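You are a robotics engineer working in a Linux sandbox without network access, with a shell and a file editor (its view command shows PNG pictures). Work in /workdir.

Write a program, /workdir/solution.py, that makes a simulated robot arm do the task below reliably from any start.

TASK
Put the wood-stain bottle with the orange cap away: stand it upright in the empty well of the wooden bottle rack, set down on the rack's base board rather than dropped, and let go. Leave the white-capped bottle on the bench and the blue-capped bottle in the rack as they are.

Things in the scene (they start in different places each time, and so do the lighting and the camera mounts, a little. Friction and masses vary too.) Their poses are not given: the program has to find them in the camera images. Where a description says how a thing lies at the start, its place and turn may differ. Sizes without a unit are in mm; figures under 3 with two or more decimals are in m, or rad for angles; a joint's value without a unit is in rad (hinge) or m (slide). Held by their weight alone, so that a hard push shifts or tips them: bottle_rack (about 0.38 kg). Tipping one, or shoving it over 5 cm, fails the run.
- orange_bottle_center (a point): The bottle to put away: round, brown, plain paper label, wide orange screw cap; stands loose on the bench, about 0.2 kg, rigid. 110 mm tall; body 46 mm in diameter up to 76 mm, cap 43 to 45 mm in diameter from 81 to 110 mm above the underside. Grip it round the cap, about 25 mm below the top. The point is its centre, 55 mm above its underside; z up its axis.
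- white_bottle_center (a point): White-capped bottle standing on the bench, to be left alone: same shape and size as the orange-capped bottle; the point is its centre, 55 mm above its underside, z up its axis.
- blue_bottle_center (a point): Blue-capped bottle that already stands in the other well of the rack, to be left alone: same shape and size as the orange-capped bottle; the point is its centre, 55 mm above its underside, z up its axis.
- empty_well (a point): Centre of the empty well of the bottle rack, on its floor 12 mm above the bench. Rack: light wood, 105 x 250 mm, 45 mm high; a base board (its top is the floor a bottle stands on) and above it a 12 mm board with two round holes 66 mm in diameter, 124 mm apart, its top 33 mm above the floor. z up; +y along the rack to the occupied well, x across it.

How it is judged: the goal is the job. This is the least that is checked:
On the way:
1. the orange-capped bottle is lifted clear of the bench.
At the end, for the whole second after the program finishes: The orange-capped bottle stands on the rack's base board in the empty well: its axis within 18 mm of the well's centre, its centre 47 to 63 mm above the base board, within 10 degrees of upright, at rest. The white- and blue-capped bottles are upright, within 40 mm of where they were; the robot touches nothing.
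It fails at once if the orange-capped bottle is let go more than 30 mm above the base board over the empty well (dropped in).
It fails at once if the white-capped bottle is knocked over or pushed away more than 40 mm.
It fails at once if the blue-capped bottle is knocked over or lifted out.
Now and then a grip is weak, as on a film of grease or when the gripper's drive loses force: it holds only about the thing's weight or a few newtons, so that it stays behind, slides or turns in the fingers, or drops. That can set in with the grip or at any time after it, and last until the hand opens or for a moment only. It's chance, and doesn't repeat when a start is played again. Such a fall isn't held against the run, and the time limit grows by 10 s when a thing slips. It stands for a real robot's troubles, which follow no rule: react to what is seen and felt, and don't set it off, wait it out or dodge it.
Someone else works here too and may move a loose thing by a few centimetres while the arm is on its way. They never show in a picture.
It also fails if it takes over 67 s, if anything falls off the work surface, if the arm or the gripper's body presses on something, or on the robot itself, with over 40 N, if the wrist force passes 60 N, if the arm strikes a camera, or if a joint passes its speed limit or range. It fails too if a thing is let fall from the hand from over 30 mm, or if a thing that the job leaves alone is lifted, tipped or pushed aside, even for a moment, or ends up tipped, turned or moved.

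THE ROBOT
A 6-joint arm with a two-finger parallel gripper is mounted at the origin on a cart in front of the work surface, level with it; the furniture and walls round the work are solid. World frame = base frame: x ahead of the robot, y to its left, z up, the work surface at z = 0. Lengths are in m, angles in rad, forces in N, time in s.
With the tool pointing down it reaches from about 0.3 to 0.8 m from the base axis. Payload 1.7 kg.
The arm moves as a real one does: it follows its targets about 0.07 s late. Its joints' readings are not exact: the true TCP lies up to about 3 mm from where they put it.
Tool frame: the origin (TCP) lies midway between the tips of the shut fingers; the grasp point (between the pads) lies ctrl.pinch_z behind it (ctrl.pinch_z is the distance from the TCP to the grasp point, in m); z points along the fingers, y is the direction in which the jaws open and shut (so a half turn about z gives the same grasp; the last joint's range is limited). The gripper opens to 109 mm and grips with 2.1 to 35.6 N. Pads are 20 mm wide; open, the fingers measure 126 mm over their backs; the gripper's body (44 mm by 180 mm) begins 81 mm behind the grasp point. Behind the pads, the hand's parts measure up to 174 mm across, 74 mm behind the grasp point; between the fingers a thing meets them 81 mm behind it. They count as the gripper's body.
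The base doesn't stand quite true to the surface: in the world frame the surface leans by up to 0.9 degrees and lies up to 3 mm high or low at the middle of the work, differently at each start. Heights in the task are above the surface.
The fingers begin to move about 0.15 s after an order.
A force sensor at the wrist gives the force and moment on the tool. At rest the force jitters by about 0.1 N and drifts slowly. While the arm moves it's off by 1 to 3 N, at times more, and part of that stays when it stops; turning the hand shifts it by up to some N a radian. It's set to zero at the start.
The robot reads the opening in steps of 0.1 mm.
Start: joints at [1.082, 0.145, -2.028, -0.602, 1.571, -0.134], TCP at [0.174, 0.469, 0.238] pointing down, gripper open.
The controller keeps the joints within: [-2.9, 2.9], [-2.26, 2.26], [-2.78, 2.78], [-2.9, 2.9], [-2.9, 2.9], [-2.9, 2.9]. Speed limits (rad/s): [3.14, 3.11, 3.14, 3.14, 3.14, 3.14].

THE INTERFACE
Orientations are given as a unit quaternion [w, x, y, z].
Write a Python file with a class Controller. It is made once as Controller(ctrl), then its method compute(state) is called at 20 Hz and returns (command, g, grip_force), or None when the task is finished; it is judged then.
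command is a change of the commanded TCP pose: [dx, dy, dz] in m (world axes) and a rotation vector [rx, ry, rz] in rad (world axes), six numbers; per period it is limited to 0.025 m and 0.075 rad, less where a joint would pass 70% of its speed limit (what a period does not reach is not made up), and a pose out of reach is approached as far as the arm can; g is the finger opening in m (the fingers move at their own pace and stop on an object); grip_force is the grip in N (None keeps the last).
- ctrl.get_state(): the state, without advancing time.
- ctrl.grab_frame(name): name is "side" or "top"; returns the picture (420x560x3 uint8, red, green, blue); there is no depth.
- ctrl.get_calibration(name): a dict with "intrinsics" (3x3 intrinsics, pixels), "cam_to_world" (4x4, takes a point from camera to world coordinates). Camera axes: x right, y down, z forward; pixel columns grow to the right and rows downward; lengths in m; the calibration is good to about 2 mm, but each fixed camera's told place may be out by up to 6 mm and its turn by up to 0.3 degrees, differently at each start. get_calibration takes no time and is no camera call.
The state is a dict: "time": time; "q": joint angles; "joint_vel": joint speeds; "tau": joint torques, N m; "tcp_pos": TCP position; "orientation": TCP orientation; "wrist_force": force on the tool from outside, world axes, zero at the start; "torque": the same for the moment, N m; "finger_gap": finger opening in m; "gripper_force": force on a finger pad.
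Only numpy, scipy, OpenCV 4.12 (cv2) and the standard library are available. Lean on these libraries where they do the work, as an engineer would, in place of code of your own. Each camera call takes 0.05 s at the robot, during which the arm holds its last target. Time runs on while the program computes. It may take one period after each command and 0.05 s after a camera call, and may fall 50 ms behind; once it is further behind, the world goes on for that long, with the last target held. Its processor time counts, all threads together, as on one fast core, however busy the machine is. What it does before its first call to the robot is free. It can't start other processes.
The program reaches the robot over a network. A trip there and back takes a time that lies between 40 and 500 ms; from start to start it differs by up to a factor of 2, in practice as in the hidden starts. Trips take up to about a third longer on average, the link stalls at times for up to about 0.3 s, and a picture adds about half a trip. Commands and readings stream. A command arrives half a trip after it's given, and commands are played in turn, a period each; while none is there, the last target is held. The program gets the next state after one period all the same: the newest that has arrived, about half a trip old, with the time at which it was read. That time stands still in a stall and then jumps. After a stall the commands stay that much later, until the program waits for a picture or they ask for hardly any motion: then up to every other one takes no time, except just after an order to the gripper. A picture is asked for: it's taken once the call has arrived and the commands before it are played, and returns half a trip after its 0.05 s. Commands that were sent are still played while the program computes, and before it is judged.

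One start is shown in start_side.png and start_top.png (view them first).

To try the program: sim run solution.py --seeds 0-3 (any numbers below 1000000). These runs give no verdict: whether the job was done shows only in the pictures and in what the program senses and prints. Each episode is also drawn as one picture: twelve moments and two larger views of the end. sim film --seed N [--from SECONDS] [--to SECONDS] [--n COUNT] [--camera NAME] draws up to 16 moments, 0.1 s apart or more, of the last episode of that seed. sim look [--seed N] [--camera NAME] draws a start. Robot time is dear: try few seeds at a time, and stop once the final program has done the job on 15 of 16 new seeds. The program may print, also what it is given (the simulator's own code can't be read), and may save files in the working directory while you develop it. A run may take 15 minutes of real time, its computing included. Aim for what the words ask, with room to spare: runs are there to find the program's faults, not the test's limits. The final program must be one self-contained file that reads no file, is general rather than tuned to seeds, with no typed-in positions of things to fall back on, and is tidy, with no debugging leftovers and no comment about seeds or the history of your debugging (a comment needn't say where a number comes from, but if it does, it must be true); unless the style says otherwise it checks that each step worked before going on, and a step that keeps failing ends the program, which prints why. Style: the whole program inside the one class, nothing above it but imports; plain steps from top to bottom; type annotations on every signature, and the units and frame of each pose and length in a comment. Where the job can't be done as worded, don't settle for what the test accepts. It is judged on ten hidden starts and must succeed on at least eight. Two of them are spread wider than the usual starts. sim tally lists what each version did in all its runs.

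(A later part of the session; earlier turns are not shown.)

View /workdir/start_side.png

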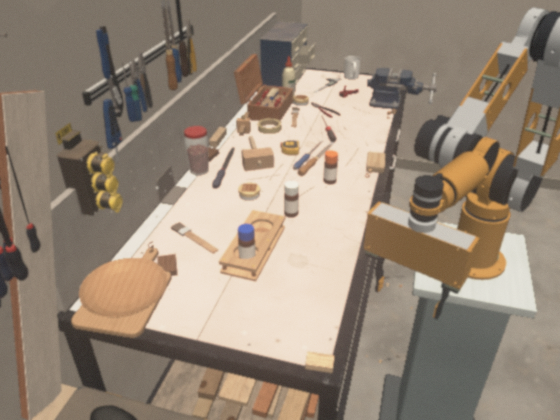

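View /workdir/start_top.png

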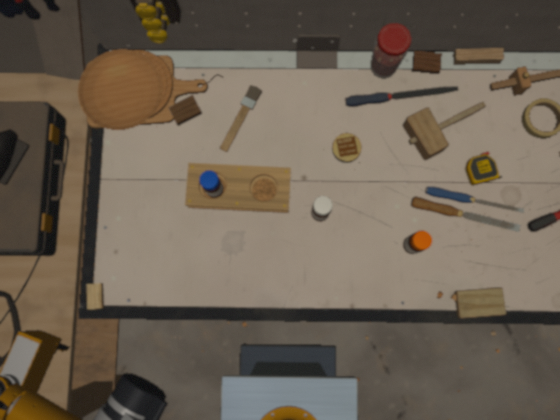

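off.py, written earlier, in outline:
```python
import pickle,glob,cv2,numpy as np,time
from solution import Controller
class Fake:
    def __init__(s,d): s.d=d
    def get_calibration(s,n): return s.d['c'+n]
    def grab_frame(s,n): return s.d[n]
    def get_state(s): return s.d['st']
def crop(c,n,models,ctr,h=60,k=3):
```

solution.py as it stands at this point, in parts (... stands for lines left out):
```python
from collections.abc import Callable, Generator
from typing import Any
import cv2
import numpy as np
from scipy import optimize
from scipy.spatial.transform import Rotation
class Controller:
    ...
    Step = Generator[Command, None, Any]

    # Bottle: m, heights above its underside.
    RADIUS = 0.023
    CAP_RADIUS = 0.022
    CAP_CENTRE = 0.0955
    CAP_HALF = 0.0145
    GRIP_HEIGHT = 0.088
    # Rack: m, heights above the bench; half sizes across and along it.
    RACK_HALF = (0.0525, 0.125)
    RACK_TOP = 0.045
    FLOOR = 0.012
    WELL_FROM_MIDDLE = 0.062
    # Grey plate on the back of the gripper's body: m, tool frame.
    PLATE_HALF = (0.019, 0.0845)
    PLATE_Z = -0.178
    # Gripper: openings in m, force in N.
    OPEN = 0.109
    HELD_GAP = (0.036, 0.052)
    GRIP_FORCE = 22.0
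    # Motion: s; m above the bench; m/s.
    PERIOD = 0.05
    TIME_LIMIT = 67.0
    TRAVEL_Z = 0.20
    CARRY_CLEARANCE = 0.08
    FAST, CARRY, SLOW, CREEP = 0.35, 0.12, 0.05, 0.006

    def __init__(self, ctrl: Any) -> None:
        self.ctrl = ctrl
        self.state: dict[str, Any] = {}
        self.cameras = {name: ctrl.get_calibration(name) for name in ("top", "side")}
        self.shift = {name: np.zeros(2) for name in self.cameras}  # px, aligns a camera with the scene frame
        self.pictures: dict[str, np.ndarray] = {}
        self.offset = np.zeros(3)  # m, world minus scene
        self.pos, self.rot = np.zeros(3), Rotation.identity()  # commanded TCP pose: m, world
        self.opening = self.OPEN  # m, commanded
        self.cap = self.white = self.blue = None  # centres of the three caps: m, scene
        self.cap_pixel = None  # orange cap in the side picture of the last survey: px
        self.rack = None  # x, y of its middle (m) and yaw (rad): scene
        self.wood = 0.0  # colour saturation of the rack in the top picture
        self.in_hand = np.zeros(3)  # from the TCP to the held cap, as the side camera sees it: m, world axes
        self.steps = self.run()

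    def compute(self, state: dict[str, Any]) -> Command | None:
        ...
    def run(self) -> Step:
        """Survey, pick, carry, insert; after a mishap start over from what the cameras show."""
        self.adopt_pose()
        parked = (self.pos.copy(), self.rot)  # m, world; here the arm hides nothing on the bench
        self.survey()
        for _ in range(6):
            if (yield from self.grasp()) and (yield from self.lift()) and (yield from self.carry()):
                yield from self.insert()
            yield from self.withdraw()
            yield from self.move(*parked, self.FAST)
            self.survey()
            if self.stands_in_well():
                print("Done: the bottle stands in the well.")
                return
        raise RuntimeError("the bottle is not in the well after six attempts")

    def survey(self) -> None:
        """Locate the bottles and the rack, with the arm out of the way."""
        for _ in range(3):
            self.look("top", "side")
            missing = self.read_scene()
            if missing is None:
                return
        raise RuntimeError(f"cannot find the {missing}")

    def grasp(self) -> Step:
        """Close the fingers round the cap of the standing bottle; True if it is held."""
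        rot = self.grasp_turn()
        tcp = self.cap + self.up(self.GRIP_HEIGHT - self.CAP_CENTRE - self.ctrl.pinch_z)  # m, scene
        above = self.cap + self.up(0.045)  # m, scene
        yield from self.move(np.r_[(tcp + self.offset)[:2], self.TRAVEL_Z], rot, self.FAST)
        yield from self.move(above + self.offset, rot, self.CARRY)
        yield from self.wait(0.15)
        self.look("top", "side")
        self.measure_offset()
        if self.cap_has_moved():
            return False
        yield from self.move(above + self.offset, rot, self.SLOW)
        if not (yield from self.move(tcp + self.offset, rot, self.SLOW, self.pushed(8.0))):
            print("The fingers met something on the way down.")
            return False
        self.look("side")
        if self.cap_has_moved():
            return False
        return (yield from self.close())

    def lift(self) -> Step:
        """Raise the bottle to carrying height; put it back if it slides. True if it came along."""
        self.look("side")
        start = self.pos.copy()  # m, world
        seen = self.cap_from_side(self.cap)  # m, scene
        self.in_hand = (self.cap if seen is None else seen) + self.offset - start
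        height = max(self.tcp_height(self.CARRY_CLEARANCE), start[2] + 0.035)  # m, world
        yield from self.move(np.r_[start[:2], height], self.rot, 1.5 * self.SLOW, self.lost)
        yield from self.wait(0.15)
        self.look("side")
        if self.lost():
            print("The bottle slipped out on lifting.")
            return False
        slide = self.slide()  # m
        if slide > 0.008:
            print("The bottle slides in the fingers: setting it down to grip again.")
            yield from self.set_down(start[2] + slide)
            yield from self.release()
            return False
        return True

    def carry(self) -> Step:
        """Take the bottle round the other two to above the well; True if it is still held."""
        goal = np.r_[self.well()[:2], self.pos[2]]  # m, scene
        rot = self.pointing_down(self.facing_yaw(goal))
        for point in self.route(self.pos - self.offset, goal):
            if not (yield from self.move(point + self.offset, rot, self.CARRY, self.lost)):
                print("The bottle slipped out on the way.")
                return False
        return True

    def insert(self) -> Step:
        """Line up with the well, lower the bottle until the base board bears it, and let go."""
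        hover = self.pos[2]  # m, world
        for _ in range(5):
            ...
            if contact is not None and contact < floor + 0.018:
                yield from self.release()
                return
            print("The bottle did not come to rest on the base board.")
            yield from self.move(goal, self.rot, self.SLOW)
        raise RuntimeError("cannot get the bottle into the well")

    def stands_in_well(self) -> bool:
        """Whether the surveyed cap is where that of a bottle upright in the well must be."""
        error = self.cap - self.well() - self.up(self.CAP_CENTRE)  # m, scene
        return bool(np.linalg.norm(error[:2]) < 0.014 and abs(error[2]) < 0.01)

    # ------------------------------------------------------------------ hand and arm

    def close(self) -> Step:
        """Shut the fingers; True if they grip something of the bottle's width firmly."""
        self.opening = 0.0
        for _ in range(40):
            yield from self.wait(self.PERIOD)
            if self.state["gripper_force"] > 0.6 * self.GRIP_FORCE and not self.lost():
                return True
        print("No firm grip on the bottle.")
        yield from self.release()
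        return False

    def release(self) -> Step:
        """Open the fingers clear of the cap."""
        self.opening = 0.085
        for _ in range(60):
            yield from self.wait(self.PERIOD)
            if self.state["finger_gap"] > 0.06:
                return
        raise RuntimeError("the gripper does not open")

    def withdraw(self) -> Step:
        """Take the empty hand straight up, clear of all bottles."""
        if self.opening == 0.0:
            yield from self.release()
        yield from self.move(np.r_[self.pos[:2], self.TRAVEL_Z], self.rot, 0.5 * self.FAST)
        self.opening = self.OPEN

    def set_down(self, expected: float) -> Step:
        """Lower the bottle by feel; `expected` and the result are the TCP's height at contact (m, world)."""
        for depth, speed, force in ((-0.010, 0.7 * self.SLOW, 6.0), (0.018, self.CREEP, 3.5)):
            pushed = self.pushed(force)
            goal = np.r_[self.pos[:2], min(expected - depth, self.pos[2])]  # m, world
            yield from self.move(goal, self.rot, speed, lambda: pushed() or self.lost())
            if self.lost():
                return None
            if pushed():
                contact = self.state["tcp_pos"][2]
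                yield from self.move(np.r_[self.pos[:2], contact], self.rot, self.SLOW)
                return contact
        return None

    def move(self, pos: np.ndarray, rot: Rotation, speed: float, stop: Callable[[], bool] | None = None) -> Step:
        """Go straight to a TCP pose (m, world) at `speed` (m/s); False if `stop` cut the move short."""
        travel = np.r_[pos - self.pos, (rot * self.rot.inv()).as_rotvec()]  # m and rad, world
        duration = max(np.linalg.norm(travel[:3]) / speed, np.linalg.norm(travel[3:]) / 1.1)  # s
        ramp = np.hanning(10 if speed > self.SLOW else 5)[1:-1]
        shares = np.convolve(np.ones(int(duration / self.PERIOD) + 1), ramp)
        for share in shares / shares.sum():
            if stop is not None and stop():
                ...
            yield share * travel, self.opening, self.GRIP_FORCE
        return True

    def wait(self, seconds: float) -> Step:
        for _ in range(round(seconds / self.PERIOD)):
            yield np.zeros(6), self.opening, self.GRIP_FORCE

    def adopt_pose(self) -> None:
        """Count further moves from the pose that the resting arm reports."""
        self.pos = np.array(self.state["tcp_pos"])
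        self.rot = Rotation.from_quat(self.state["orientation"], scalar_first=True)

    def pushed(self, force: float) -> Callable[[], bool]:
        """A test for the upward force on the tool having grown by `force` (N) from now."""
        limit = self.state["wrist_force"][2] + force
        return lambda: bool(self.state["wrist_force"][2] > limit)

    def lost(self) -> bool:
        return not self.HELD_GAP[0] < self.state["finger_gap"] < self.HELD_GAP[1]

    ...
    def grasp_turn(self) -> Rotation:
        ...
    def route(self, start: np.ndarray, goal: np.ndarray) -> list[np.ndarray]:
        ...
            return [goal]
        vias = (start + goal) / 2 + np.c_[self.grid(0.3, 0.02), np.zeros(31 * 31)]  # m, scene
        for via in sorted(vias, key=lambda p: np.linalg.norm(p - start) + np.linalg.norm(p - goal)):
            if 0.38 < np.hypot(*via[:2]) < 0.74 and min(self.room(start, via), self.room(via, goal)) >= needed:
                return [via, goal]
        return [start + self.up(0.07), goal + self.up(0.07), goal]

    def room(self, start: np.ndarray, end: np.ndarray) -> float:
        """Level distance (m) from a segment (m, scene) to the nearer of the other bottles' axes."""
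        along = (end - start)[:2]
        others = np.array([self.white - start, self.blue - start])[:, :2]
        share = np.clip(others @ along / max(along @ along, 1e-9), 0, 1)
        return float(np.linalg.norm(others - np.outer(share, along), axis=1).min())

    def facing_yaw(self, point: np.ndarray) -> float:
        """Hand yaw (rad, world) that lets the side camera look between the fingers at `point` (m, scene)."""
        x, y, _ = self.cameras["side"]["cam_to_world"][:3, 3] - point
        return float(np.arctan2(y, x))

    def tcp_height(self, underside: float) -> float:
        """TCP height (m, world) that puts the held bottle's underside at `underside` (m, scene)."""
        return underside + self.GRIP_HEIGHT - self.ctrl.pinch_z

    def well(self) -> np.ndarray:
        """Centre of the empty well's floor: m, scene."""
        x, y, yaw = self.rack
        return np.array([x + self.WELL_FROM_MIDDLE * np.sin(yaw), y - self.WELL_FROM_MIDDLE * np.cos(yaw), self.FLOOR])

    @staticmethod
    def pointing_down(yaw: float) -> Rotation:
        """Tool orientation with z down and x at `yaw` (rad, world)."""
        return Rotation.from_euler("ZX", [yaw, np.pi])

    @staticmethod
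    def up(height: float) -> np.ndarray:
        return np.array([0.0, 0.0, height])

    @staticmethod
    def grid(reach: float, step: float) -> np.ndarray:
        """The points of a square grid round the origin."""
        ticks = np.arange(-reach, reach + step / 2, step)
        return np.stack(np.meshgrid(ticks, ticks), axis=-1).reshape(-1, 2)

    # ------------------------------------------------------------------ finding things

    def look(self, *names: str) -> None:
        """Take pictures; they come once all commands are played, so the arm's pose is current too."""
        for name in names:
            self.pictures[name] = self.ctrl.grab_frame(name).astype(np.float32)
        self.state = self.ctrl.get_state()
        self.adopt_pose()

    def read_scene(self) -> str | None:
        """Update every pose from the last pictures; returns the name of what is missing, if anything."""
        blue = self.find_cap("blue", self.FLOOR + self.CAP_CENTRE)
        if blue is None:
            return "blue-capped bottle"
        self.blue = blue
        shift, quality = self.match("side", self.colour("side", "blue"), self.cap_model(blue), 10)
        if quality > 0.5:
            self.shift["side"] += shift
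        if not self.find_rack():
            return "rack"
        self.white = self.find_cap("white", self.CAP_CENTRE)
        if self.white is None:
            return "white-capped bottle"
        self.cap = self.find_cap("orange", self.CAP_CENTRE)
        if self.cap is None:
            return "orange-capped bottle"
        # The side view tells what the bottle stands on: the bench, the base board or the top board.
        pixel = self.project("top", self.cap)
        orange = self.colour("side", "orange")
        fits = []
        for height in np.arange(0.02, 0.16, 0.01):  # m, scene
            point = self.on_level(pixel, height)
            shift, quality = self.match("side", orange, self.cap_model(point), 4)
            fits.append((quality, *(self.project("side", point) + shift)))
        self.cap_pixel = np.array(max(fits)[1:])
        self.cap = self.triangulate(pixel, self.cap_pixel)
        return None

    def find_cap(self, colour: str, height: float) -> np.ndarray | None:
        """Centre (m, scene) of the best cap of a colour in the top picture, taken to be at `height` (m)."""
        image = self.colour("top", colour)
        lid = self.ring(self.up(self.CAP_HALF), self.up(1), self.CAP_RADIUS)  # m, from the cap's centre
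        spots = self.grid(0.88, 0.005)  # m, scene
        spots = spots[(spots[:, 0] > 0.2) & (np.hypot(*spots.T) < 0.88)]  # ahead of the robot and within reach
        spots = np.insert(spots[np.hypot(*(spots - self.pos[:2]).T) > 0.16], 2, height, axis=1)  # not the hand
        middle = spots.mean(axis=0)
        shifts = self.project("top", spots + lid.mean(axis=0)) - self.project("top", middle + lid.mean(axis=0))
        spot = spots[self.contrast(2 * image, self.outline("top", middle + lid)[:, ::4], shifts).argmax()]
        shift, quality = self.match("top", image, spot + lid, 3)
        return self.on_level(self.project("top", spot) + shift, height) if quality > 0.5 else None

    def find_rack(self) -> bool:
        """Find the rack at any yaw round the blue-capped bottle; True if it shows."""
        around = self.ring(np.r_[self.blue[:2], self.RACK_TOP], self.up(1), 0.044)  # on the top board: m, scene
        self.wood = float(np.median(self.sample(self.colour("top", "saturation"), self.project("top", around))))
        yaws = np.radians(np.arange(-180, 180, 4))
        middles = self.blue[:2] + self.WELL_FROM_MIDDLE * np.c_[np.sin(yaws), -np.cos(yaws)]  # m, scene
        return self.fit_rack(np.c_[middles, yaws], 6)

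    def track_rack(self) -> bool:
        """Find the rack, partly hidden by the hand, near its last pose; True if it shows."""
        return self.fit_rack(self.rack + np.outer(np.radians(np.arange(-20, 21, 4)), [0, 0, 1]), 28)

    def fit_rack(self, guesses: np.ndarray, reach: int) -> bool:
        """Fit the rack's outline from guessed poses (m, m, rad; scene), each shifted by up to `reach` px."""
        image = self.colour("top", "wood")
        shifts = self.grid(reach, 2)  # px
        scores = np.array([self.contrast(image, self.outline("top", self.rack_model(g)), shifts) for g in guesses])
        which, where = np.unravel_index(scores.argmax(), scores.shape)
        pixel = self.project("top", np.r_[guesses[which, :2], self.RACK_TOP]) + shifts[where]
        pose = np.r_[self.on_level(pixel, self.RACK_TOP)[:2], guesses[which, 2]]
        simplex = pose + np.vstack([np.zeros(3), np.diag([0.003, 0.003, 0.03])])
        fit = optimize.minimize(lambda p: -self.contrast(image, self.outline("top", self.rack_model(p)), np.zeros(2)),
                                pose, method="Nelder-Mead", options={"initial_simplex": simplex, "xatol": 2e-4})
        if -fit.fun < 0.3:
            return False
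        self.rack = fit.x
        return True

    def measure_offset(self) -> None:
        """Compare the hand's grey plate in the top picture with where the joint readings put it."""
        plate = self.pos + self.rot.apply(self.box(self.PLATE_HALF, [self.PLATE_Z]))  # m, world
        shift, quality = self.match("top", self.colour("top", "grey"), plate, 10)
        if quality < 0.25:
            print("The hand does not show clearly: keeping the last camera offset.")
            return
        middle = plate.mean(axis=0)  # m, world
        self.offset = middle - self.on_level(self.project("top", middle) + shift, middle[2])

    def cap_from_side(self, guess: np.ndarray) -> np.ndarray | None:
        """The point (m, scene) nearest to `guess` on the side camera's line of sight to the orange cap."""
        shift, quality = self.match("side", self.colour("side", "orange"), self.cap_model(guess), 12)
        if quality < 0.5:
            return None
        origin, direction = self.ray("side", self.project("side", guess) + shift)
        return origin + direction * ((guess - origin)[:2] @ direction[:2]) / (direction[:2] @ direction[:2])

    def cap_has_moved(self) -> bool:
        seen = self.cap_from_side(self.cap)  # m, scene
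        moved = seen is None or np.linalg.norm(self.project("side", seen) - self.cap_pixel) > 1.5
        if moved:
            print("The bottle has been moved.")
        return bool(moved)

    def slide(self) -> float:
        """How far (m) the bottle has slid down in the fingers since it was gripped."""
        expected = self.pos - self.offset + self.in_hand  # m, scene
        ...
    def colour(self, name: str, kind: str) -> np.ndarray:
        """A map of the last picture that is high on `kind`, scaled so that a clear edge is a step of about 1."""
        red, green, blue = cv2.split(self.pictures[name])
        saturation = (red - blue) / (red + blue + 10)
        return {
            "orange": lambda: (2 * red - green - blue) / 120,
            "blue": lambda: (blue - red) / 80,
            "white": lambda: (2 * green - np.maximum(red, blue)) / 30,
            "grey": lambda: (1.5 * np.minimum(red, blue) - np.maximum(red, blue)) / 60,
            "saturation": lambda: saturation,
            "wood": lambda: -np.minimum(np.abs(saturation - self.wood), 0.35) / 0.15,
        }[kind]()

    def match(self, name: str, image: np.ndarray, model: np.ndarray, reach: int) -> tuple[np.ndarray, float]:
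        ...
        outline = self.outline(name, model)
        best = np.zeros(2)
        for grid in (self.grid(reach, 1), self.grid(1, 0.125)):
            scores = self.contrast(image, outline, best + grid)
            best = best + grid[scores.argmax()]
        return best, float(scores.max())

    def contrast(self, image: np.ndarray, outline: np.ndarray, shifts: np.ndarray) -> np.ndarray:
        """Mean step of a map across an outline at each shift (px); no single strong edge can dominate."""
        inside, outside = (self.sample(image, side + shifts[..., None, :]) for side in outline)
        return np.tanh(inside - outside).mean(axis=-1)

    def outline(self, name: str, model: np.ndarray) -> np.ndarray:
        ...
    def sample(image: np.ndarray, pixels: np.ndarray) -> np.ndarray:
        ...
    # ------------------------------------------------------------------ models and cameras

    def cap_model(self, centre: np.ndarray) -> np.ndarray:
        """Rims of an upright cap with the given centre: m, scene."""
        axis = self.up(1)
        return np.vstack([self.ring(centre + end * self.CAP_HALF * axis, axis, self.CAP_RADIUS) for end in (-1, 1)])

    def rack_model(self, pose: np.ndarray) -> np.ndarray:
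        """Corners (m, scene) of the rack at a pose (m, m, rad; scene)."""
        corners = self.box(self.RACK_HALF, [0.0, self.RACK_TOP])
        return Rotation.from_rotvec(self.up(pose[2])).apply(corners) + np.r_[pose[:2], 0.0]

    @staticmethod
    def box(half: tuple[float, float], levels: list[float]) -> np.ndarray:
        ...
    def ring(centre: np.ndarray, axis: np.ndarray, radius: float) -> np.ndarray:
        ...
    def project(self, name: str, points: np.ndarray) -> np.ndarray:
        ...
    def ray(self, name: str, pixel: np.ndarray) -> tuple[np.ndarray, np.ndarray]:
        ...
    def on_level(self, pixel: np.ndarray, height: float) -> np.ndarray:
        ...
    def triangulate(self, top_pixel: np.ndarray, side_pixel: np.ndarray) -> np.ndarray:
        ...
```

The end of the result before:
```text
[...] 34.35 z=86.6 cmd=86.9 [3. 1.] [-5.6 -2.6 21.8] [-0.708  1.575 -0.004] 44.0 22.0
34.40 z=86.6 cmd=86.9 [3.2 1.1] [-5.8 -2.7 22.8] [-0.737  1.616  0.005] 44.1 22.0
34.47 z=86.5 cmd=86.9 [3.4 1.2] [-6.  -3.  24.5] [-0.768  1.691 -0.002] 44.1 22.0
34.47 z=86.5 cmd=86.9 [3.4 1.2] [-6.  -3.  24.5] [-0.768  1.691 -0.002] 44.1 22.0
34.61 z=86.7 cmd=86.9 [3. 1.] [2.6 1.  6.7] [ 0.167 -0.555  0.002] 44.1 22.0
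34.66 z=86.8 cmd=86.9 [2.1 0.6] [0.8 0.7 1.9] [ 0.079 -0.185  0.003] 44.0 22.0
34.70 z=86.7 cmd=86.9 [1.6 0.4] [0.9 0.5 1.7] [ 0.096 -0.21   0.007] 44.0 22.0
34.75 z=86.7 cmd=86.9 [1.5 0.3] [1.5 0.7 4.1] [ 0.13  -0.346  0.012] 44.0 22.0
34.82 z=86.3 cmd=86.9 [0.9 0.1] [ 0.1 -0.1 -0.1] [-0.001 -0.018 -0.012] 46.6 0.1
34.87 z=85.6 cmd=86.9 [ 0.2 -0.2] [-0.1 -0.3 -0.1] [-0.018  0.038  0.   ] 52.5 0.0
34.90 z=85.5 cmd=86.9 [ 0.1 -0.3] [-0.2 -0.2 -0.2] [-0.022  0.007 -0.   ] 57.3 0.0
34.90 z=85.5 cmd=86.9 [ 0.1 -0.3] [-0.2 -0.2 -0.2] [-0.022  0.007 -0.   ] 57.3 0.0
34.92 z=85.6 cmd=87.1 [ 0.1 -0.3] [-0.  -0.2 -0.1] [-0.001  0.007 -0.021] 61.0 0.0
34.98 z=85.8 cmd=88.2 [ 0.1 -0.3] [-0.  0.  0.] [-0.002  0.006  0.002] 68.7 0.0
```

```bash
cd /workdir; cat > drop.txt <<'E'
B2=Controller
class Controller(B2):
    def run(s):
        s.adopt_pose(); parked=(s.pos.copy(),s.rot); s.survey()
        while not (yield from s.grasp()):
            yield from s.withdraw(); yield from s.move(*parked,s.FAST); s.survey()
        yield from s.lift()
        rng=np.random.default_rng(int(abs(s.rack[0])*1e5))
        d=(s.cap-s.white)[:2]; a=np.arctan2(d[1],d[0])+rng.uniform(-1.3,1.3)
        yield from s.move(s.pos-s.up(.075),Rotation.from_rotvec(.6*np.array([-np.sin(a),np.cos(a),0]))*s.rot,.05)
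        yield from s.release(); s.opening=.109
        yield from s.withdraw(); yield from s.move(*parked,s.FAST)
        s.look('top','side'); yield from s.wait(2); s.look('top','side')
E
cat solution.py dbg.txt drop.txt > dev.py; sim run dev.py --seeds 5,7,10,14 | grep -E "seed|pkl|peaks"; mkdir -p fall; mv $(ls d/r*.pkl | tail -4) fall; python - <<'E'
from off import *
I=[]
for f in sorted(glob.glob('fall/*')):
    P=pickle.load(open(f,'rb'))[1]
    I+=[cv2.resize(x,(640,440),interpolation=cv2.INTER_CUBIC) for x in (P[-2]['top'][80:300,160:480],P[-1]['top'][80:300,160:480],P[-1]['side'][130:295,140:380])]
sheet(I,3)
E
```

View /workdir/z.png

```text
seed 5: ran (23.2 s, 0.12 s of it while the program computed)
  peaks (forces smoothed over 0.04 s; joint_speed as a share of its limit): {'wrist_N': 9.69, 'joint_speed': 0.44}
    /workdir/d/r1799188560.349.pkl
seed 7: ran (23.78 s, 0.12 s of it while the program computed)
  peaks (forces smoothed over 0.04 s; joint_speed as a share of its limit): {'wrist_N': 3.06, 'joint_speed': 0.38}
    /workdir/d/r1799188560.347.pkl
seed 10: ran (24.72 s, 0.13 s of it while the program computed)
  peaks (forces smoothed over 0.04 s; joint_speed as a share of its limit): {'wrist_N': 3.5, 'joint_speed': 0.36}
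    /workdir/d/r1799188560.353.pkl
seed 14: ran (24.78 s, 0.12 s of it while the program computed)
  peaks (forces smoothed over 0.04 s; joint_speed as a share of its limit): {'wrist_N': 3.04, 'joint_speed': 0.37}
    /workdir/d/r1799188560.349.pkl
seed 5 drawn, picture: /workdir/pics/film_25_5.png
seed 7 drawn, picture: /workdir/pics/film_25_7.png
seed 10 drawn, picture: /workdir/pics/film_25_10.png
seed 14 drawn, picture: /workdir/pics/film_25_14.png
```

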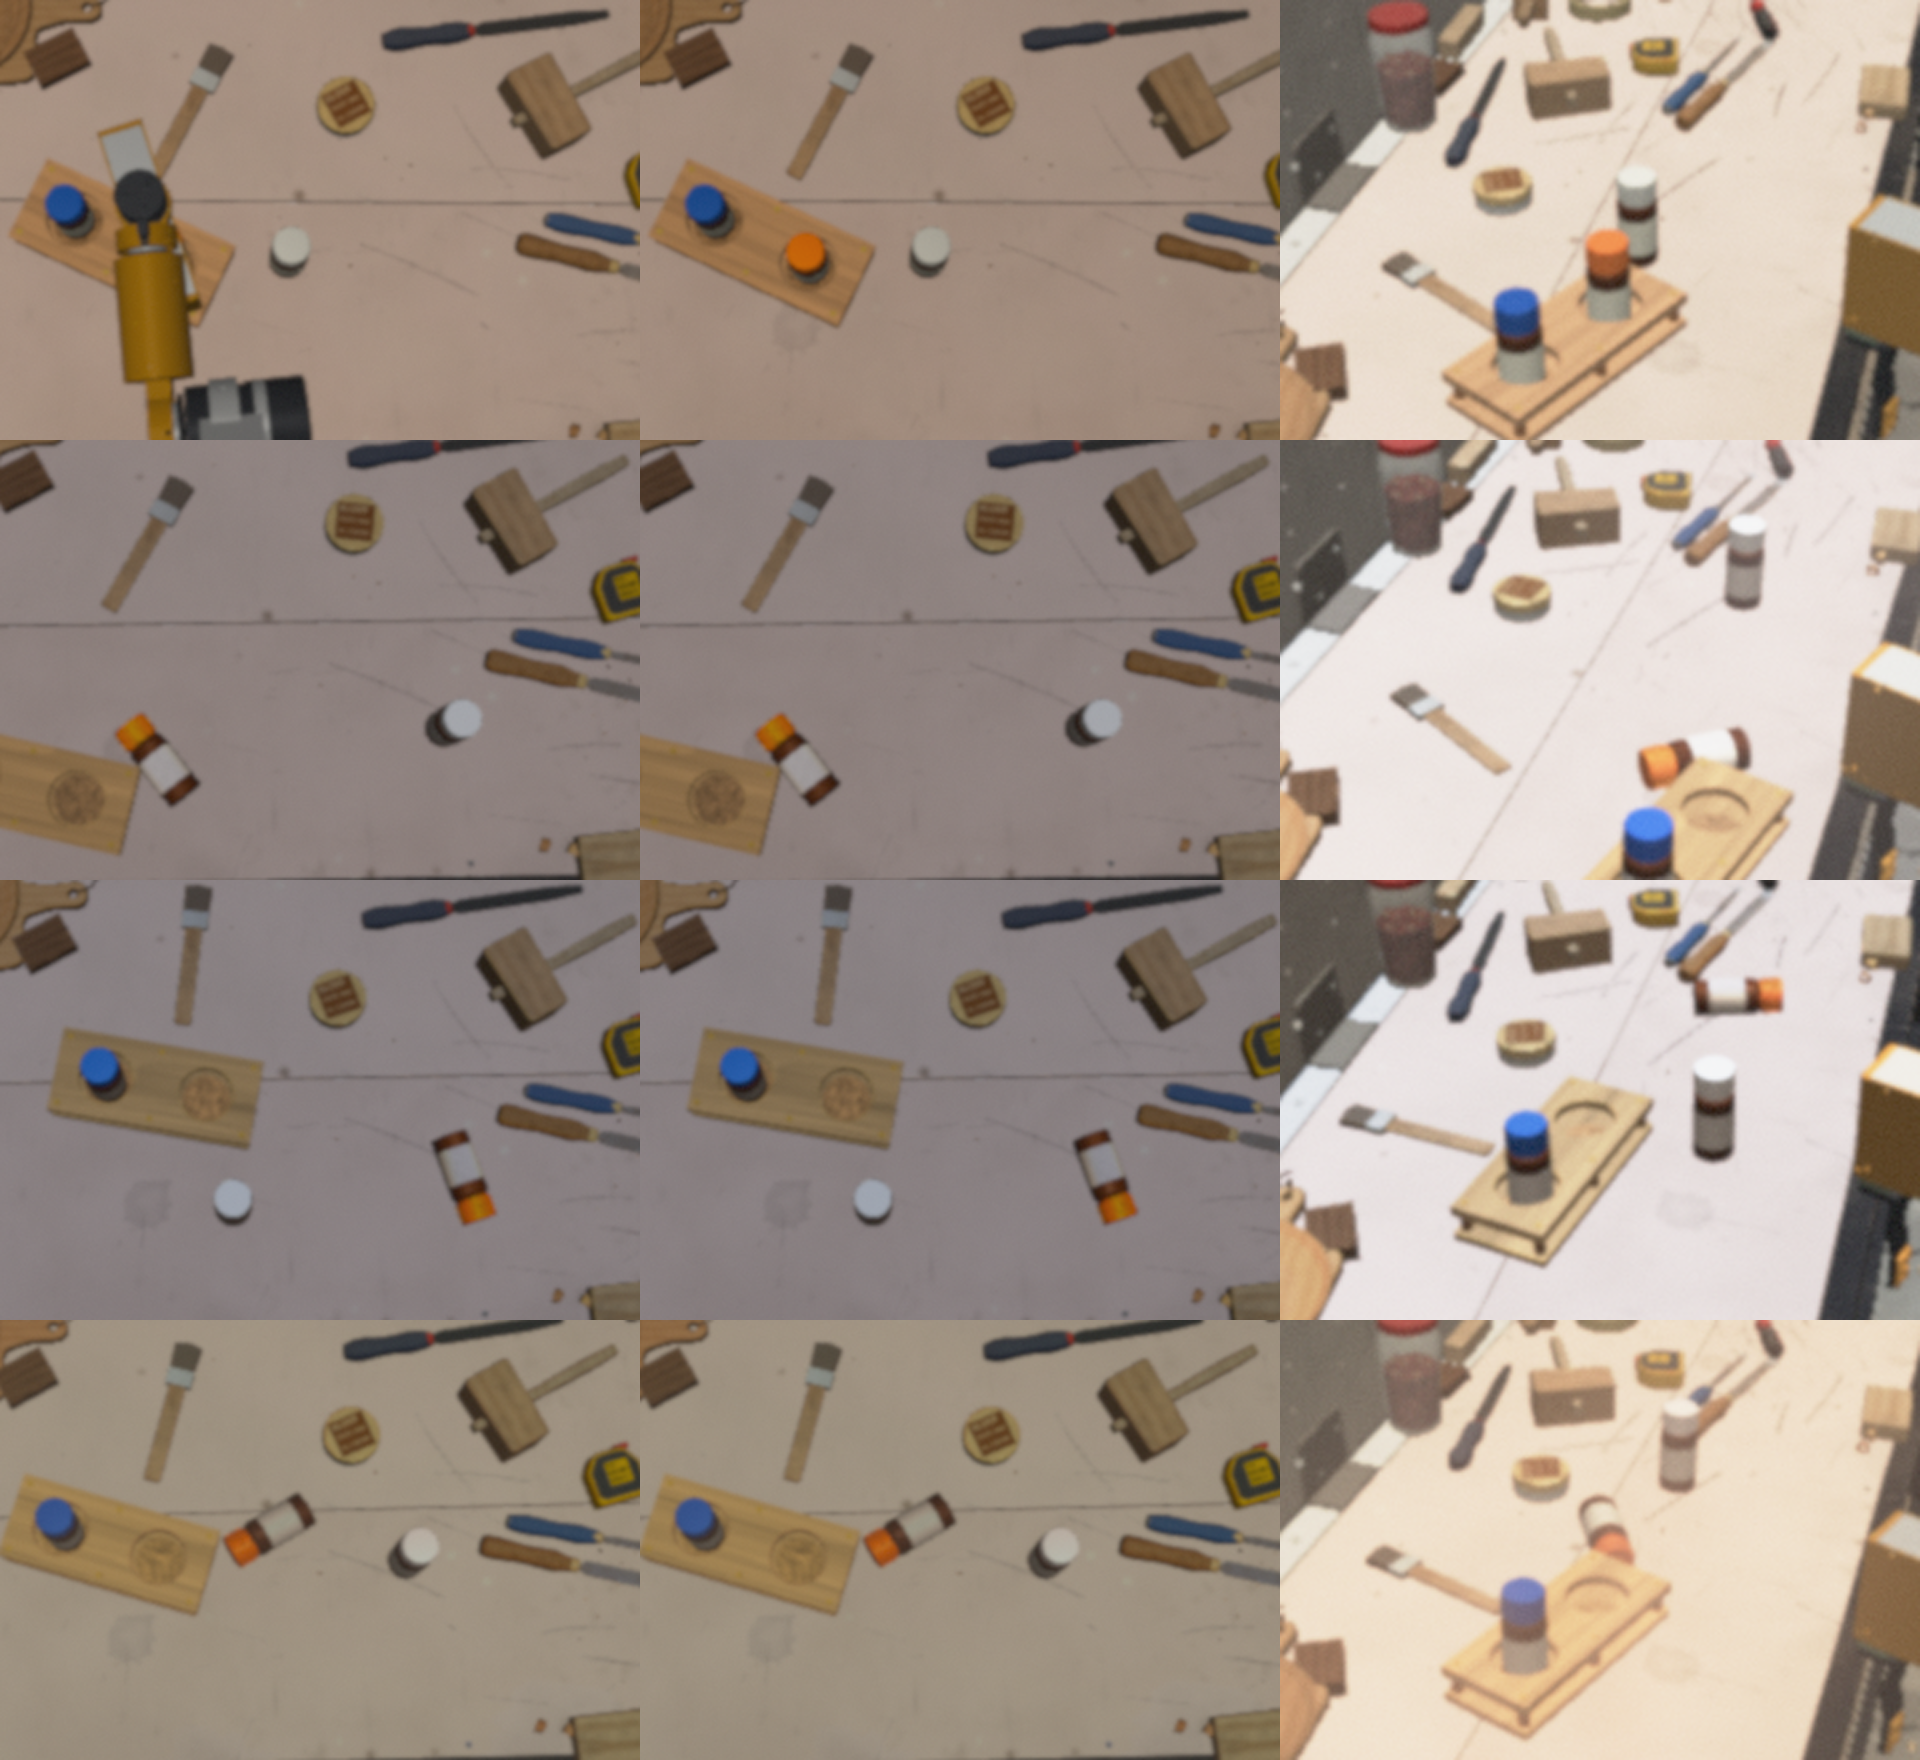

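```bash
cd /workdir; python - <<'E'
s=open('solution.py').read()
def rep(a,b):
    global s
    assert s.count(a)==1,a
    s=s.replace(a,b)
def between(a,b,new):
    global s
    i=s.index(a);j=s.index(b,i);s=s[:i]+new+s[j:]
rep("""    GRIP_HEIGHT = 0.088
""","""    GRIP_HEIGHT = 0.088
    LYING_GRIP_HEIGHT = 0.062
    BANDS = (("dark", 0.0, 0.014), ("dark", 0.060, 0.081), ("orange", 0.081, 0.110))
""")
rep("""    # Gripper: openings""","""    # Arm, m: shoulder height, upper arm, forearm, wrist link, sideways offset, wrist to TCP.
    LINKS = (0.2706, 0.3608, 0.2909, 0.2038, 0.0668, 0.2244)
    # Gripper: openings""")
rep("GRIP_FORCE = 22.0","GRIP_FORCE = 18.0")
rep("    OPEN = 0.109\n","    OPEN, AJAR = 0.109, 0.075\n")
rep("0.35, 0.12, 0.05, 0.006","0.40, 0.12, 0.05, 0.004")
rep("""        self.cap_pixel =""" +""" None""","""        self.lying = None  # unit vector from underside to cap if the bottle has fallen over: scene
        self.cap_pixel = None""")
between("        for _ in range(6):\n            if (yield","    def carry",'''        for _ in range(6):
            if self.lying is not None:
                yield from self.stand_up()
            elif (yield from self.grasp()) and (yield from self.lift()) and (yield from self.carry()):
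                yield from self.insert()
            yield from self.withdraw()
            if self.TIME_LIMIT - 6.0 < self.state["time"] < self.TIME_LIMIT and self.seen_in_well():
                print("Done: the side view shows the bottle in the well; no time for a full survey.")
                return
            yield from self.move(*parked, self.FAST)
            self.survey()
            if self.stands_in_well(self.cap):
                print("Done: the bottle stands in the well.")
                return
        raise RuntimeError("the bottle is not in the well after six attempts")

    def survey(self) -> None:
        """Locate the bottles and the rack, with the arm out of the way."""
        for _ in range(3):
            self.look("top", "side")
            missing = self.read_scene()
            if missing is None:
                return
        raise RuntimeError(f"cannot find the {missing}")

    def grasp(self) -> Step:
        """Close the fingers round the cap of the standing bottle; True if it is held."""
        for _ in range(3):
            rot = self.grasp_turn()
            above = self.cap + self.up(0.05)  # m, scene
            yield from self.move(above + self.offset + self.up(0.02), rot, self.FAST)
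            yield from self.move(above + self.offset, rot, self.SLOW)
            yield from self.wait(0.15)
            self.look("top", "side")
            self.measure_offset()
            if self.cap_is_still():
                break
            print("The bottle has been moved: stepping aside to look again.")
            yield from self.move(self.pos + [0.0, -0.15, 0.03], rot, self.FAST)
            self.look("side", "top")
            if not self.find_standing(self.cap):
                return False
        else:
            return False
        self.update_white()
        rot = self.grasp_turn()
        tcp = self.cap + self.up(self.GRIP_HEIGHT - self.CAP_CENTRE - self.ctrl.pinch_z)  # m, scene
        yield from self.move(above + self.offset, rot, self.SLOW)
        if not (yield from self.move(tcp + self.offset, rot, self.SLOW, self.pushed(6.0))):
            print("The fingers met something on the way down.")
            return False
        self.look("side")
        if not self.cap_is_still():
            print("The bottle is no longer midway between the fingers.")
            return False
        self.in_hand = self.cap - tcp
        return (yield from self.close())

    def lift(self) -> Step:
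        """Raise the bottle to carrying height; put it back if it slides. True if it came along."""
        start = self.pos.copy()  # m, world
        height = max(self.tcp_height(self.CARRY_CLEARANCE), start[2] + 0.035)  # m, world
        yield from self.move(np.r_[start[:2], height], self.rot, 1.5 * self.SLOW, self.lost)
        yield from self.wait(0.15)
        self.look("side")
        if self.lost():
            print("The bottle slipped out on lifting.")
            return False
        slide = self.slide()  # m
        if slide > 0.008:
            print("The bottle slides in the fingers: setting it down to grip again.")
            yield from self.set_down(start[2] + slide)
            return False
        return True

''')
between("    def stands_in_well","    # ------------------------------------------------------------------ hand",'''    def stand_up(self) -> Step:
        """Grip the fallen bottle with a leaning hand, turn it upright and stand it on the bench."""
        grip = self.cap + (self.LYING_GRIP_HEIGHT - self.CAP_CENTRE) * self.lying  # m, scene
        spot = self.free_spot(grip) + self.up(self.LYING_GRIP_HEIGHT)  # m, scene
        take, put = self.stand_up_turns(grip, spot)
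        start = grip + self.offset + take.apply(self.up(self.ctrl.pinch_z)) + self.up(0.003)  # TCP: m, world
        end = spot + self.offset + put.apply(self.up(self.ctrl.pinch_z))  # TCP: m, world
        self.opening = self.AJAR
        yield from self.move(np.r_[start[:2], self.TRAVEL_Z], self.neutral(start), self.FAST)
        yield from self.move(np.r_[start[:2], 0.15], take, self.CARRY)
        yield from self.move(start + self.up(0.045), take, 0.5 * self.FAST)
        yield from self.wait(0.6)
        if not (yield from self.move(start, take, 0.4 * self.SLOW, self.pushed(5.0))):
            print("The fingers met something beside the fallen bottle.")
            return
        if not (yield from self.close()):
            return
        for pos, rot in ((np.r_[start[:2], self.TRAVEL_Z], take), (np.r_[end[:2], self.TRAVEL_Z], put),
                         (end + self.up(0.025), put)):
            if not (yield from self.move(pos, rot, 0.5 * self.FAST, self.lost)):
                print("The bottle slipped out while being stood up.")
                return
        yield from self.set_down(end[2])

    def stands_in_well(self, cap: np.ndarray) -> bool:
        """Whether `cap` (m, scene) is where the cap of a bottle upright in the well must be."""
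        error = cap - self.well() - self.up(self.CAP_CENTRE)  # m, scene
        return bool(np.linalg.norm(error[:2]) < 0.015 and abs(error[2]) < 0.015)

    def seen_in_well(self) -> bool:
        """The same check from the side view alone, which works with the hand still above the rack."""
        self.look("side")
        cap = self.cap_from_side(self.well() + self.up(self.CAP_CENTRE))  # m, scene
        return cap is not None and self.stands_in_well(cap)

''')
rep("""        print("No firm grip on the bottle.")
        yield from self.release()
""","""        print("No firm grip on the bottle.")
""")
rep("self.opening = 0.085","self.opening = self.AJAR")
between("    def withdraw","    def move",'''    def withdraw(self) -> Step:
        """Open the hand, take it straight up clear of all bottles, and straighten it if it leans."""
        if self.opening == 0.0:
            yield from self.release()
        yield from self.move(np.r_[self.pos[:2], self.TRAVEL_Z], self.rot, 0.5 * self.FAST)
        self.opening = self.OPEN
        if self.rot.apply(self.up(1))[2] > -0.99:
            yield from self.move(self.pos, self.neutral(self.pos), self.FAST)

    def set_down(self, expected: float) -> Step:
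        """Lower the bottle by feel; `expected` and the result are the TCP's height at contact (m, world)."""
        for depth, speed, force in ((-0.009, 0.8 * self.SLOW, 5.0), (0.016, self.CREEP, 3.0)):
            pushed = self.pushed(force)
            goal = np.r_[self.pos[:2], min(expected - depth, self.pos[2])]  # m, world
            yield from self.move(goal, self.rot, speed, lambda: pushed() or self.lost())
            if self.lost():
                return None
            if pushed():
                contact = self.state["tcp_pos"][2]
                yield from self.move(np.r_[self.pos[:2], contact], self.rot, self.SLOW)
                return contact
        return None

''')
between("    def adopt_pose","    def pushed",'''    def adopt_pose(self) -> None:
        """Count further moves from the pose that the resting arm reports, if it fell short of its commands."""
        pos = np.array(self.state["tcp_pos"])  # m, world
        rot = Rotation.from_quat(self.state["orientation"], scalar_first=True)
        if np.linalg.norm(pos - self.pos) > 0.003 or (rot * self.rot.inv()).magnitude() > 0.02:
            self.pos, self.rot = pos, rot

''')
rep("""    def room(self""",'''    def free_spot(self, near: np.ndarray) -> np.ndarray:
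        """The point of the bench closest to `near` (m, scene) that is bare, in easy reach and away from bottles."""
        picture = cv2.GaussianBlur(self.pictures["top"], (0, 0), 1.5).astype(np.uint8)
        bare = cv2.absdiff(picture, cv2.medianBlur(picture, 151)).max(axis=2) < 22
        margin = cv2.distanceTransform(bare.astype(np.uint8), cv2.DIST_L2, 3)  # px
        spots = np.insert(near[:2] + self.grid(0.3, 0.02), 2, 0.0, axis=1)  # m, scene
        spots = spots[self.sample(margin, self.project("top", spots)) > 24]
        for spot in sorted(spots, key=lambda p: np.linalg.norm(p - near)):
            if spot[0] > 0.35 and 0.44 < np.hypot(*spot[:2]) < 0.66 and self.room(spot, spot) > 0.12:
                return spot
        raise RuntimeError("no free spot on the bench to stand the fallen bottle on")

    def stand_up_turns(self, grip: np.ndarray, spot: np.ndarray) -> tuple[Rotation, Rotation]:
        """Tool orientations that hold the bottle lying at `grip` and upright at `spot` (m, scene)."""
        across = np.cross(self.lying, self.up(1))
        upright = Rotation.from_rotvec(np.pi / 2 * across)
        options = []
        for lean in np.radians([45, 35, 55, 25]):
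            fingers = -np.cos(lean) * self.up(1) - np.sin(lean) * self.lying
            for jaws in (across, -across):
                take = Rotation.from_matrix(np.c_[np.cross(jaws, fingers), jaws, fingers])
                if not self.can_hold(grip, take):
                    continue
                for yaw in np.radians(np.arange(-180, 180, 20)):
                    turn = Rotation.from_rotvec(self.up(yaw)) * upright
                    options.append((turn.magnitude() + abs(lean - np.pi / 4), take, turn))
        for _, take, turn in sorted(options, key=lambda option: option[0]):
            way = [(np.r_[(grip + share * (spot - grip))[:2], self.TRAVEL_Z], turn**share * take)
                   for share in np.linspace(0, 1, 12)]
            if self.can_hold(spot, turn * take) and all(self.can_hold(*pose) for pose in way):
                return take, turn * take
        raise RuntimeError("the bottle has fallen where the hand cannot take it safely")

    def can_hold(self, point: np.ndarray, rot: Rotation) -> bool:
        """Whether the grasp point can be at `point` (m, scene): joints in range, hand and wrist clear of things."""
        shoulder, upper, fore, link, sideways, hand = self.LINKS
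        fingers = rot.apply(self.up(1))
        wrist = point - (hand - self.ctrl.pinch_z) * fingers  # m, scene
        heading = np.arctan2(wrist[1], wrist[0]) - np.arcsin(min(1.0, sideways / np.hypot(*wrist[:2])))
        base = Rotation.from_rotvec(self.up(heading))
        pitch, roll, spin = (base.inv() * rot * self.pointing_down(0).inv()).as_euler("YXZ")  # rad
        knuckle = wrist - link * base.apply([np.cos(pitch), 0, -np.sin(pitch)])  # fourth joint: m, scene
        out, _, height = base.inv().apply(knuckle)  # m
        if not (0.17 < np.hypot(out, height - shoulder) < upper + fore - 0.02 and out > 0.15 and height > 0.09):
            return False
        if not (-0.8 < pitch < 1.2 and abs(roll) < 1.15 and abs(spin) < 2.6):
            return False
        body = point + rot.apply([[0, y, z] for y in (-0.08, 0, 0.08) for z in (-0.09, -0.16)])  # m, scene
        if any(p[2] < 0.18 and self.room(p, p) < 0.08 for p in (*body, wrist, (wrist + knuckle) / 2, knuckle)):
            return False
        tips = point + rot.apply(self.box((0.008, self.AJAR / 2 + 0.006), [0.01, -0.03]))  # m, scene
        on_rack = Rotation.from_rotvec(self.up(-self.rack[2])).apply(tips - np.r_[self.rack[:2], 0])  # m, rack axes
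        in_rack = (np.abs(on_rack) < np.r_[self.RACK_HALF, self.RACK_TOP] + 0.005).all(axis=1)
        return not in_rack.any() and all(self.room(p, p) > 0.035 for p in tips)

    def room(self''')
rep("""    def tcp_height""",'''    def neutral(self, point: np.ndarray) -> Rotation:
        """The downward hand at `point` (m, world) that has the last joint near the middle of its range."""
        return self.pointing_down(float(np.arctan2(point[1], point[0])))

    def tcp_height''')
between("    def read_scene","    def find_rack",'''    def read_scene(self) -> str | None:
        """Update every pose from the last pictures; returns the name of what is missing, if anything."""
        self.blue = self.find_cap("blue", self.FLOOR + self.CAP_CENTRE, None)
        if self.blue is None:
            return "blue-capped bottle"
        shift, quality = self.match("side", self.colour("side", "blue"), self.cap_model(self.blue), 14)
        if quality > 0.5:
            self.shift["side"] += shift
        if not self.find_rack():
            return "rack"
        self.update_white()
        if self.white is None:
            return "white-capped bottle"
        handled = self.cap is not None
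        if not ((handled and self.find_lying()) or self.find_standing(None)):
            return "orange-capped bottle"
        return None

    def update_white(self) -> None:
        """Find the white cap; while the arm hides it, its last place stands."""
        white = self.find_cap("white", self.CAP_CENTRE, self.white)
        if white is not None:
            self.white = white

    def find_standing(self, near: np.ndarray | None) -> bool:
        """Locate the upright orange cap, close to `near` (m, scene) if given; the side view gives its height."""
        cap = self.find_cap("orange", self.CAP_CENTRE, near)
        if cap is None:
            return False
        pixel = self.project("top", cap)
        orange = self.colour("side", "orange")
        fits = []
        for support in (0.0, self.FLOOR, self.RACK_TOP):  # m, scene
            point = self.on_level(pixel, support + self.CAP_CENTRE)
            shift, quality = self.match("side", orange, self.cap_model(point), 6)
            fits.append((quality, *(self.project("side", point) + shift)))
        if max(fits)[0] < 0.4:
            return False
        self.cap_pixel = np.array(max(fits)[1:])
        self.cap, self.lying = self.triangulate(pixel, self.cap_pixel), None
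        return True

    def find_lying(self) -> bool:
        """Look round the most orange patches for the bands of the bottle lying on its side; True if they show."""
        maps = {kind: self.colour("top", kind) for kind in ("dark", "orange")}

        def score(pose: np.ndarray, shifts: np.ndarray) -> np.ndarray:
            """Contrast of each band for the cap at pose[:2] (px) and the axis at yaw pose[2] (rad, scene)."""
            cap, axis = self.on_level(pose[:2], self.RADIUS), np.array([np.cos(pose[2]), np.sin(pose[2]), 0.0])
            base = cap - self.CAP_CENTRE * axis  # m, scene
            return np.array([self.contrast(maps[kind], self.outline("top", self.band(base, axis, low, high)), shifts)
                             for kind, low, high in self.BANDS])

        patches = cv2.GaussianBlur(maps["orange"], (0, 0), 4) - cv2.GaussianBlur(maps["orange"], (0, 0), 10)
        pixels = self.project("top", self.search_area(self.RADIUS, None))
        shifts, fits = self.grid(4, 2), []
        for _ in range(3):
            pixel = pixels[self.sample(patches, pixels[:, None]).argmax()]
            pixels = pixels[np.linalg.norm(pixels - pixel, axis=1) > 20]
            for yaw in np.radians(np.arange(0, 360, 8)):
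                weakest = score(np.r_[pixel, yaw], shifts).min(axis=0)
                fits.append((weakest.max(), *(pixel + shifts[weakest.argmax()]), yaw))
        if max(fits)[0] < 0.4:
            return False
        pose = self.refine(lambda p: score(p, np.zeros(2)).mean(), np.array(max(fits)[1:]), [1.5, 1.5, 0.05])
        self.lying = np.array([np.cos(pose[2]), np.sin(pose[2]), 0.0])
        self.cap = self.on_level(pose[:2], self.RACK_TOP + self.RADIUS)
        middle = self.cap - 0.04 * self.lying  # m, scene
        if (np.abs(self.in_rack_frame(middle)[:2]) > self.RACK_HALF).any():  # on the bench, not on the rack
            self.cap = self.on_level(pose[:2], self.RADIUS)
        return True

    def find_cap(self, colour: str, height: float, near: np.ndarray | None) -> np.ndarray | None:
        """Centre (m, scene) of the best upright cap of a colour in the top picture, taken to be at `height` (m)."""
        image = self.colour("top", colour)
        lid = self.band(np.zeros(3), self.up(1), 0.0, self.CAP_HALF)  # the cap's well-lit upper half: m
        spots = self.search_area(height, near)  # m, scene
        middle = spots.mean(axis=0)
        shifts = self.project("top", spots + lid.mean(axis=0)) - self.project("top", middle + lid.mean(axis=0))
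        spot = spots[self.contrast(2 * image, self.outline("top", middle + lid)[:, ::4], shifts).argmax()]
        shift, quality = self.match("top", image, spot + lid, 3)
        needed = 0.5 if near is None else 0.6  # near the arm its own paint can pass for a poor match
        return self.on_level(self.project("top", spot) + shift, height) if quality > needed else None

    def search_area(self, height: float, near: np.ndarray | None) -> np.ndarray:
        """Grid points (m, scene) round `near`, or else all that lie ahead, within reach and away from the hand."""
        if near is not None:
            return np.insert(near[:2] + self.grid(0.06, 0.005), 2, height, axis=1)
        spots = self.grid(0.88, 0.005)
        keep = (spots[:, 0] > 0.2) & (np.hypot(*spots.T) < 0.88) & (np.hypot(*(spots - self.pos[:2]).T) > 0.16)
        return np.insert(spots[keep], 2, height, axis=1)

''')
between("        simplex = pose +","    def measure_offset",'''
        def score(rack: np.ndarray) -> float:
            return float(self.contrast(image, self.outline("top", self.rack_model(rack)), np.zeros(2)))

        pose = self.refine(score, pose, [0.003, 0.003, 0.03])
        if score(pose) < 0.35:
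            return False
        self.rack = pose
        return True

''')
between("    def cap_has_moved","    def slide",'''    def cap_is_still(self) -> bool:
        """Whether the side picture shows the orange cap where it was located."""
        seen = self.cap_from_side(self.cap)  # m, scene
        return seen is not None and bool(np.linalg.norm(self.project("side", seen) - self.cap_pixel) < 1.5)

''')
rep("""        if quality < 0.5:
            return None
        origin""","""        if quality < 0.4:
            return None
        origin""")
rep("""            "grey": lambda""","""            "dark": lambda: -green / 50,
            "grey": lambda""")
rep("""    def contrast(self""",'''    @staticmethod
    def refine(score: Callable[[np.ndarray], float], guess: np.ndarray, steps: list[float]) -> np.ndarray:
        """The nearby maximum of `score`; `steps` are the first trial changes, in the units of `guess`."""
        options = {"initial_simplex": np.eye(len(steps) + 1, len(steps)), "xatol": 0.05, "fatol": 1e-3}
        fit = optimize.minimize(lambda x: -score(guess + x * steps), 0 * guess, method="Nelder-Mead", options=options)
        return guess + fit.x * steps

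    def contrast(self''')
between("        axis = self.up(1)\n","    def rack_model",'''        return self.band(centre, self.up(1), -self.CAP_HALF, self.CAP_HALF)

    def band(self, origin: np.ndarray, axis: np.ndarray, low: float, high: float) -> np.ndarray:
        """Rims of the slice of a bottle from `low` to `high` along `axis` from `origin`: m, scene."""
        rim = self.ring(origin, axis, self.CAP_RADIUS)
        return np.vstack([rim + low * axis, rim + high * axis])

    def in_rack_frame(self, points: np.ndarray) -> np.ndarray:
        """Points (m, scene) as m across, along and above the middle of the rack's underside."""
        return Rotation.from_rotvec(self.up(-self.rack[2])).apply(points - np.r_[self.rack[:2], 0.0])

''')
between("        on_rack = Rot","        return not in_rack",'''        in_rack = (np.abs(self.in_rack_frame(tips)) < np.r_[self.RACK_HALF, self.RACK_TOP] + 0.005).all(axis=1)
''')
rep(", as the side camera sees it: m, world axes"," when gripped: m, world axes")
open('solution.py','w').write(s)
E
sed -i "s/{time.time():.3f}/{time.time():.6f}/; s/getattr(s,'axis','')/s.lying/" dbg.txt
python off.py | head -16; cat > off2.py <<'E'
from off import *
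for f in sorted(glob.glob('fall/*'))+sorted(glob.glob('d/r*')):
    P=pickle.load(open(f,'rb'))[1]
    k=Fake(P[0]);c=Controller(k);c.survey();k.d=P[-1];t=time.process_time();c.survey();print(f,c.cap,c.lying,c.white,c.cap-c.well(),time.process_time()-t)
    if c.lying is not None:
        g=c.cap-.033*c.lying;t=time.process_time();sp=c.free_spot(g)+c.up(.062);print(' spot',sp)
        try: print([r.apply([0,0,1]) for r in c.stand_up_turns(g,sp)],time.process_time()-t)
        except RuntimeError as e: print(e)
E
python off2.py
```

```text
0.14 [ 0.5014 -0.1876  0.0938] [ 0.553  -0.0183] [ 0.5701  0.1817 -0.4435] [-0.0027 -0.0012] [2.5 2.5] [0.89 0.87 0.89 0.72 0.85 0.82]
0.12 [ 0.4865 -0.0639  0.0954] [ 0.5285 -0.1661] [0.6287 0.3175 0.3991] [0.0011 0.0027] [-0.125 -2.125] [0.89 0.77 0.87 0.77 0.89 0.84]
0.13 [ 0.5323 -0.0956  0.0885] [0.4814 0.0078] [ 0.4539  0.3159 -0.3702] [-0.0007 -0.0005] [-0.75   1.625] [0.91 0.91 0.87 0.83 0.88 0.84]
0.13 [ 0.4696 -0.0807  0.0894] [0.4591 0.0339] [ 0.6068  0.1261 -0.1983] [0.0037 0.0013] [0.125 0.25 ] [0.81 0.83 0.92 0.71 0.79 0.79]
0.13 [ 0.4746 -0.2436  0.0965] [ 0.5309 -0.0503] [0.4906 0.1947 0.0747] [0.0051 0.0012] [-0.75   0.125] [0.9  0.92 0.88 0.68 0.85 0.79]
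0.13 [0.6928 0.0115 0.0928] [ 0.5222 -0.1668] [ 0.5695  0.2278 -0.3839] [-0.0011  0.0015] [-0.875 -1.125] [0.82 0.87 0.9  0.62 0.7  0.83]
0.13 [ 0.3723 -0.2493  0.0917] [ 0.5927 -0.0911] [ 0.5866  0.2234 -0.1106] [-0.0051 -0.0011] [-0.5   -1.125] [0.74 0.86 0.85 0.71 0.81 0.79]
0.13 [ 0.4964 -0.0119  0.0892] [ 0.4867 -0.2442] [ 0.4218  0.2558 -0.244 ] [ 0.0016 -0.0024] [-1.   -0.25] [0.82 0.88 0.93 0.67 0.86 0.86]
0.13 [ 0.4037 -0.2529  0.0944] [ 0.4625 -0.072 ] [0.4735 0.2837 0.2591] [-0.0035  0.0001] [ 0.75 -1.  ] [0.83 0.92 0.85 0.68 0.73 0.83]
0.13 [ 0.5342 -0.0603  0.099 ] [ 0.4756 -0.003 ] [0.6637 0.3108 0.2409] [ 0.0004 -0.0033] [1.25  4.625] [0.75 0.88 0.88 0.7  0.79 0.83]
0.11 [ 0.6094 -0.048   0.0941] [ 0.5545 -0.2018] [ 0.5803  0.1645 -0.3201] [0.0004 0.0039] [-0.5    1.875] [0.88 0.83 0.85 0.64 0.66 0.8 ]
0.13 [ 0.5214 -0.0134  0.0991] [ 0.5832 -0.2182] [ 0.4317  0.2457 -0.4235] [ 0.0016 -0.0039] [-7.375  0.   ] [0.87 0.74 0.89 0.72 0.83 0.82]
0.11 [0.7008 0.0956 0.0949] [ 0.5062 -0.21  ] [ 0.58    0.2384 -0.2918] [0.0032 0.0013] [-0.625 -1.   ] [0.81 0.89 0.9  0.7  0.8  0.79]
0.11 [0.6745 0.1176 0.0885] [ 0.4862 -0.1975] [ 0.5978  0.3681 -0.2151] [ 0.0023 -0.0031] [ 6.75  -1.625] [0.8  0.89 0.85 0.78 0.84 0.82]
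0.12 [0.5178 0.0711 0.0944] [ 0.5174 -0.1449] [0.5385 0.2623 0.3288] [ 0.0007 -0.0006] [-2.5   -1.375] [0.9  0.91 0.89 0.65 0.88 0.8 ]
0.13 [ 0.6291 -0.0081  0.0871] [ 0.5245 -0.1577] [ 0.6082  0.319  -0.4085] [0.0002 0.0033] [2.    0.625] [0.71 0.86 0.89 0.75 0.83 0.73]
fall/r1799188312.774.pkl [0.5437 0.1236 0.1072] None [ 0.553  -0.0183  0.0955] [ 0.0002 -0.002   0.0952] 0.19466222199999983
fall/r1799188560.347.pkl [0.4863 0.1287 0.023 ] [0.7881 0.6155 0.    ] [ 0.4867 -0.2442  0.0955] [ 0.0796 -0.0672  0.011 ] 0.2021965939999999
 spot [0.5003 0.0284 0.062 ]
the bottle has fallen where the hand cannot take it safely
fall/r1799188560.349.pkl [ 0.4496 -0.2609  0.023 ] [-0.952  -0.3061  0.    ] [0.4591 0.0342 0.0955] [-0.1449 -0.3262  0.011 ] 0.17951277799999987
 spot [ 0.461  -0.1708  0.062 ]
[array([ 0.6732,  0.2164, -0.7071]), array([-0.6732, -0.2164, -0.7071])] 0.029528133000000345
fall/r1799188560.353.pkl [0.5735 0.004  0.023 ] [-0.493  0.87   0.   ] [ 0.5545 -0.2018  0.0955] [ 0.0127 -0.1021  0.011 ] 0.1526505199999999
 spot [ 0.5097 -0.0647  0.062 ]
[array([ 0.3486, -0.6152, -0.7071]), array([-0.6664, -0.2365, -0.7071])] 0.038129179000000235
d/r1799188312.760.pkl [0.6559 0.2591 0.1054] None [ 0.5285 -0.1661  0.0955] [ 0.003  -0.0014  0.0934] 0.16758783699999968
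d/r1799188312.761.pkl [0.4935 0.1263 0.1086] None [ 0.5309 -0.0503  0.0955] [-0.0017 -0.0064  0.0966] 0.19706327000000012
d/r1799188312.763.pkl [0.4312 0.257  0.1052] None [0.4814 0.0078 0.0955] [-0.0004 -0.001   0.0932] 0.1807544619999999
```

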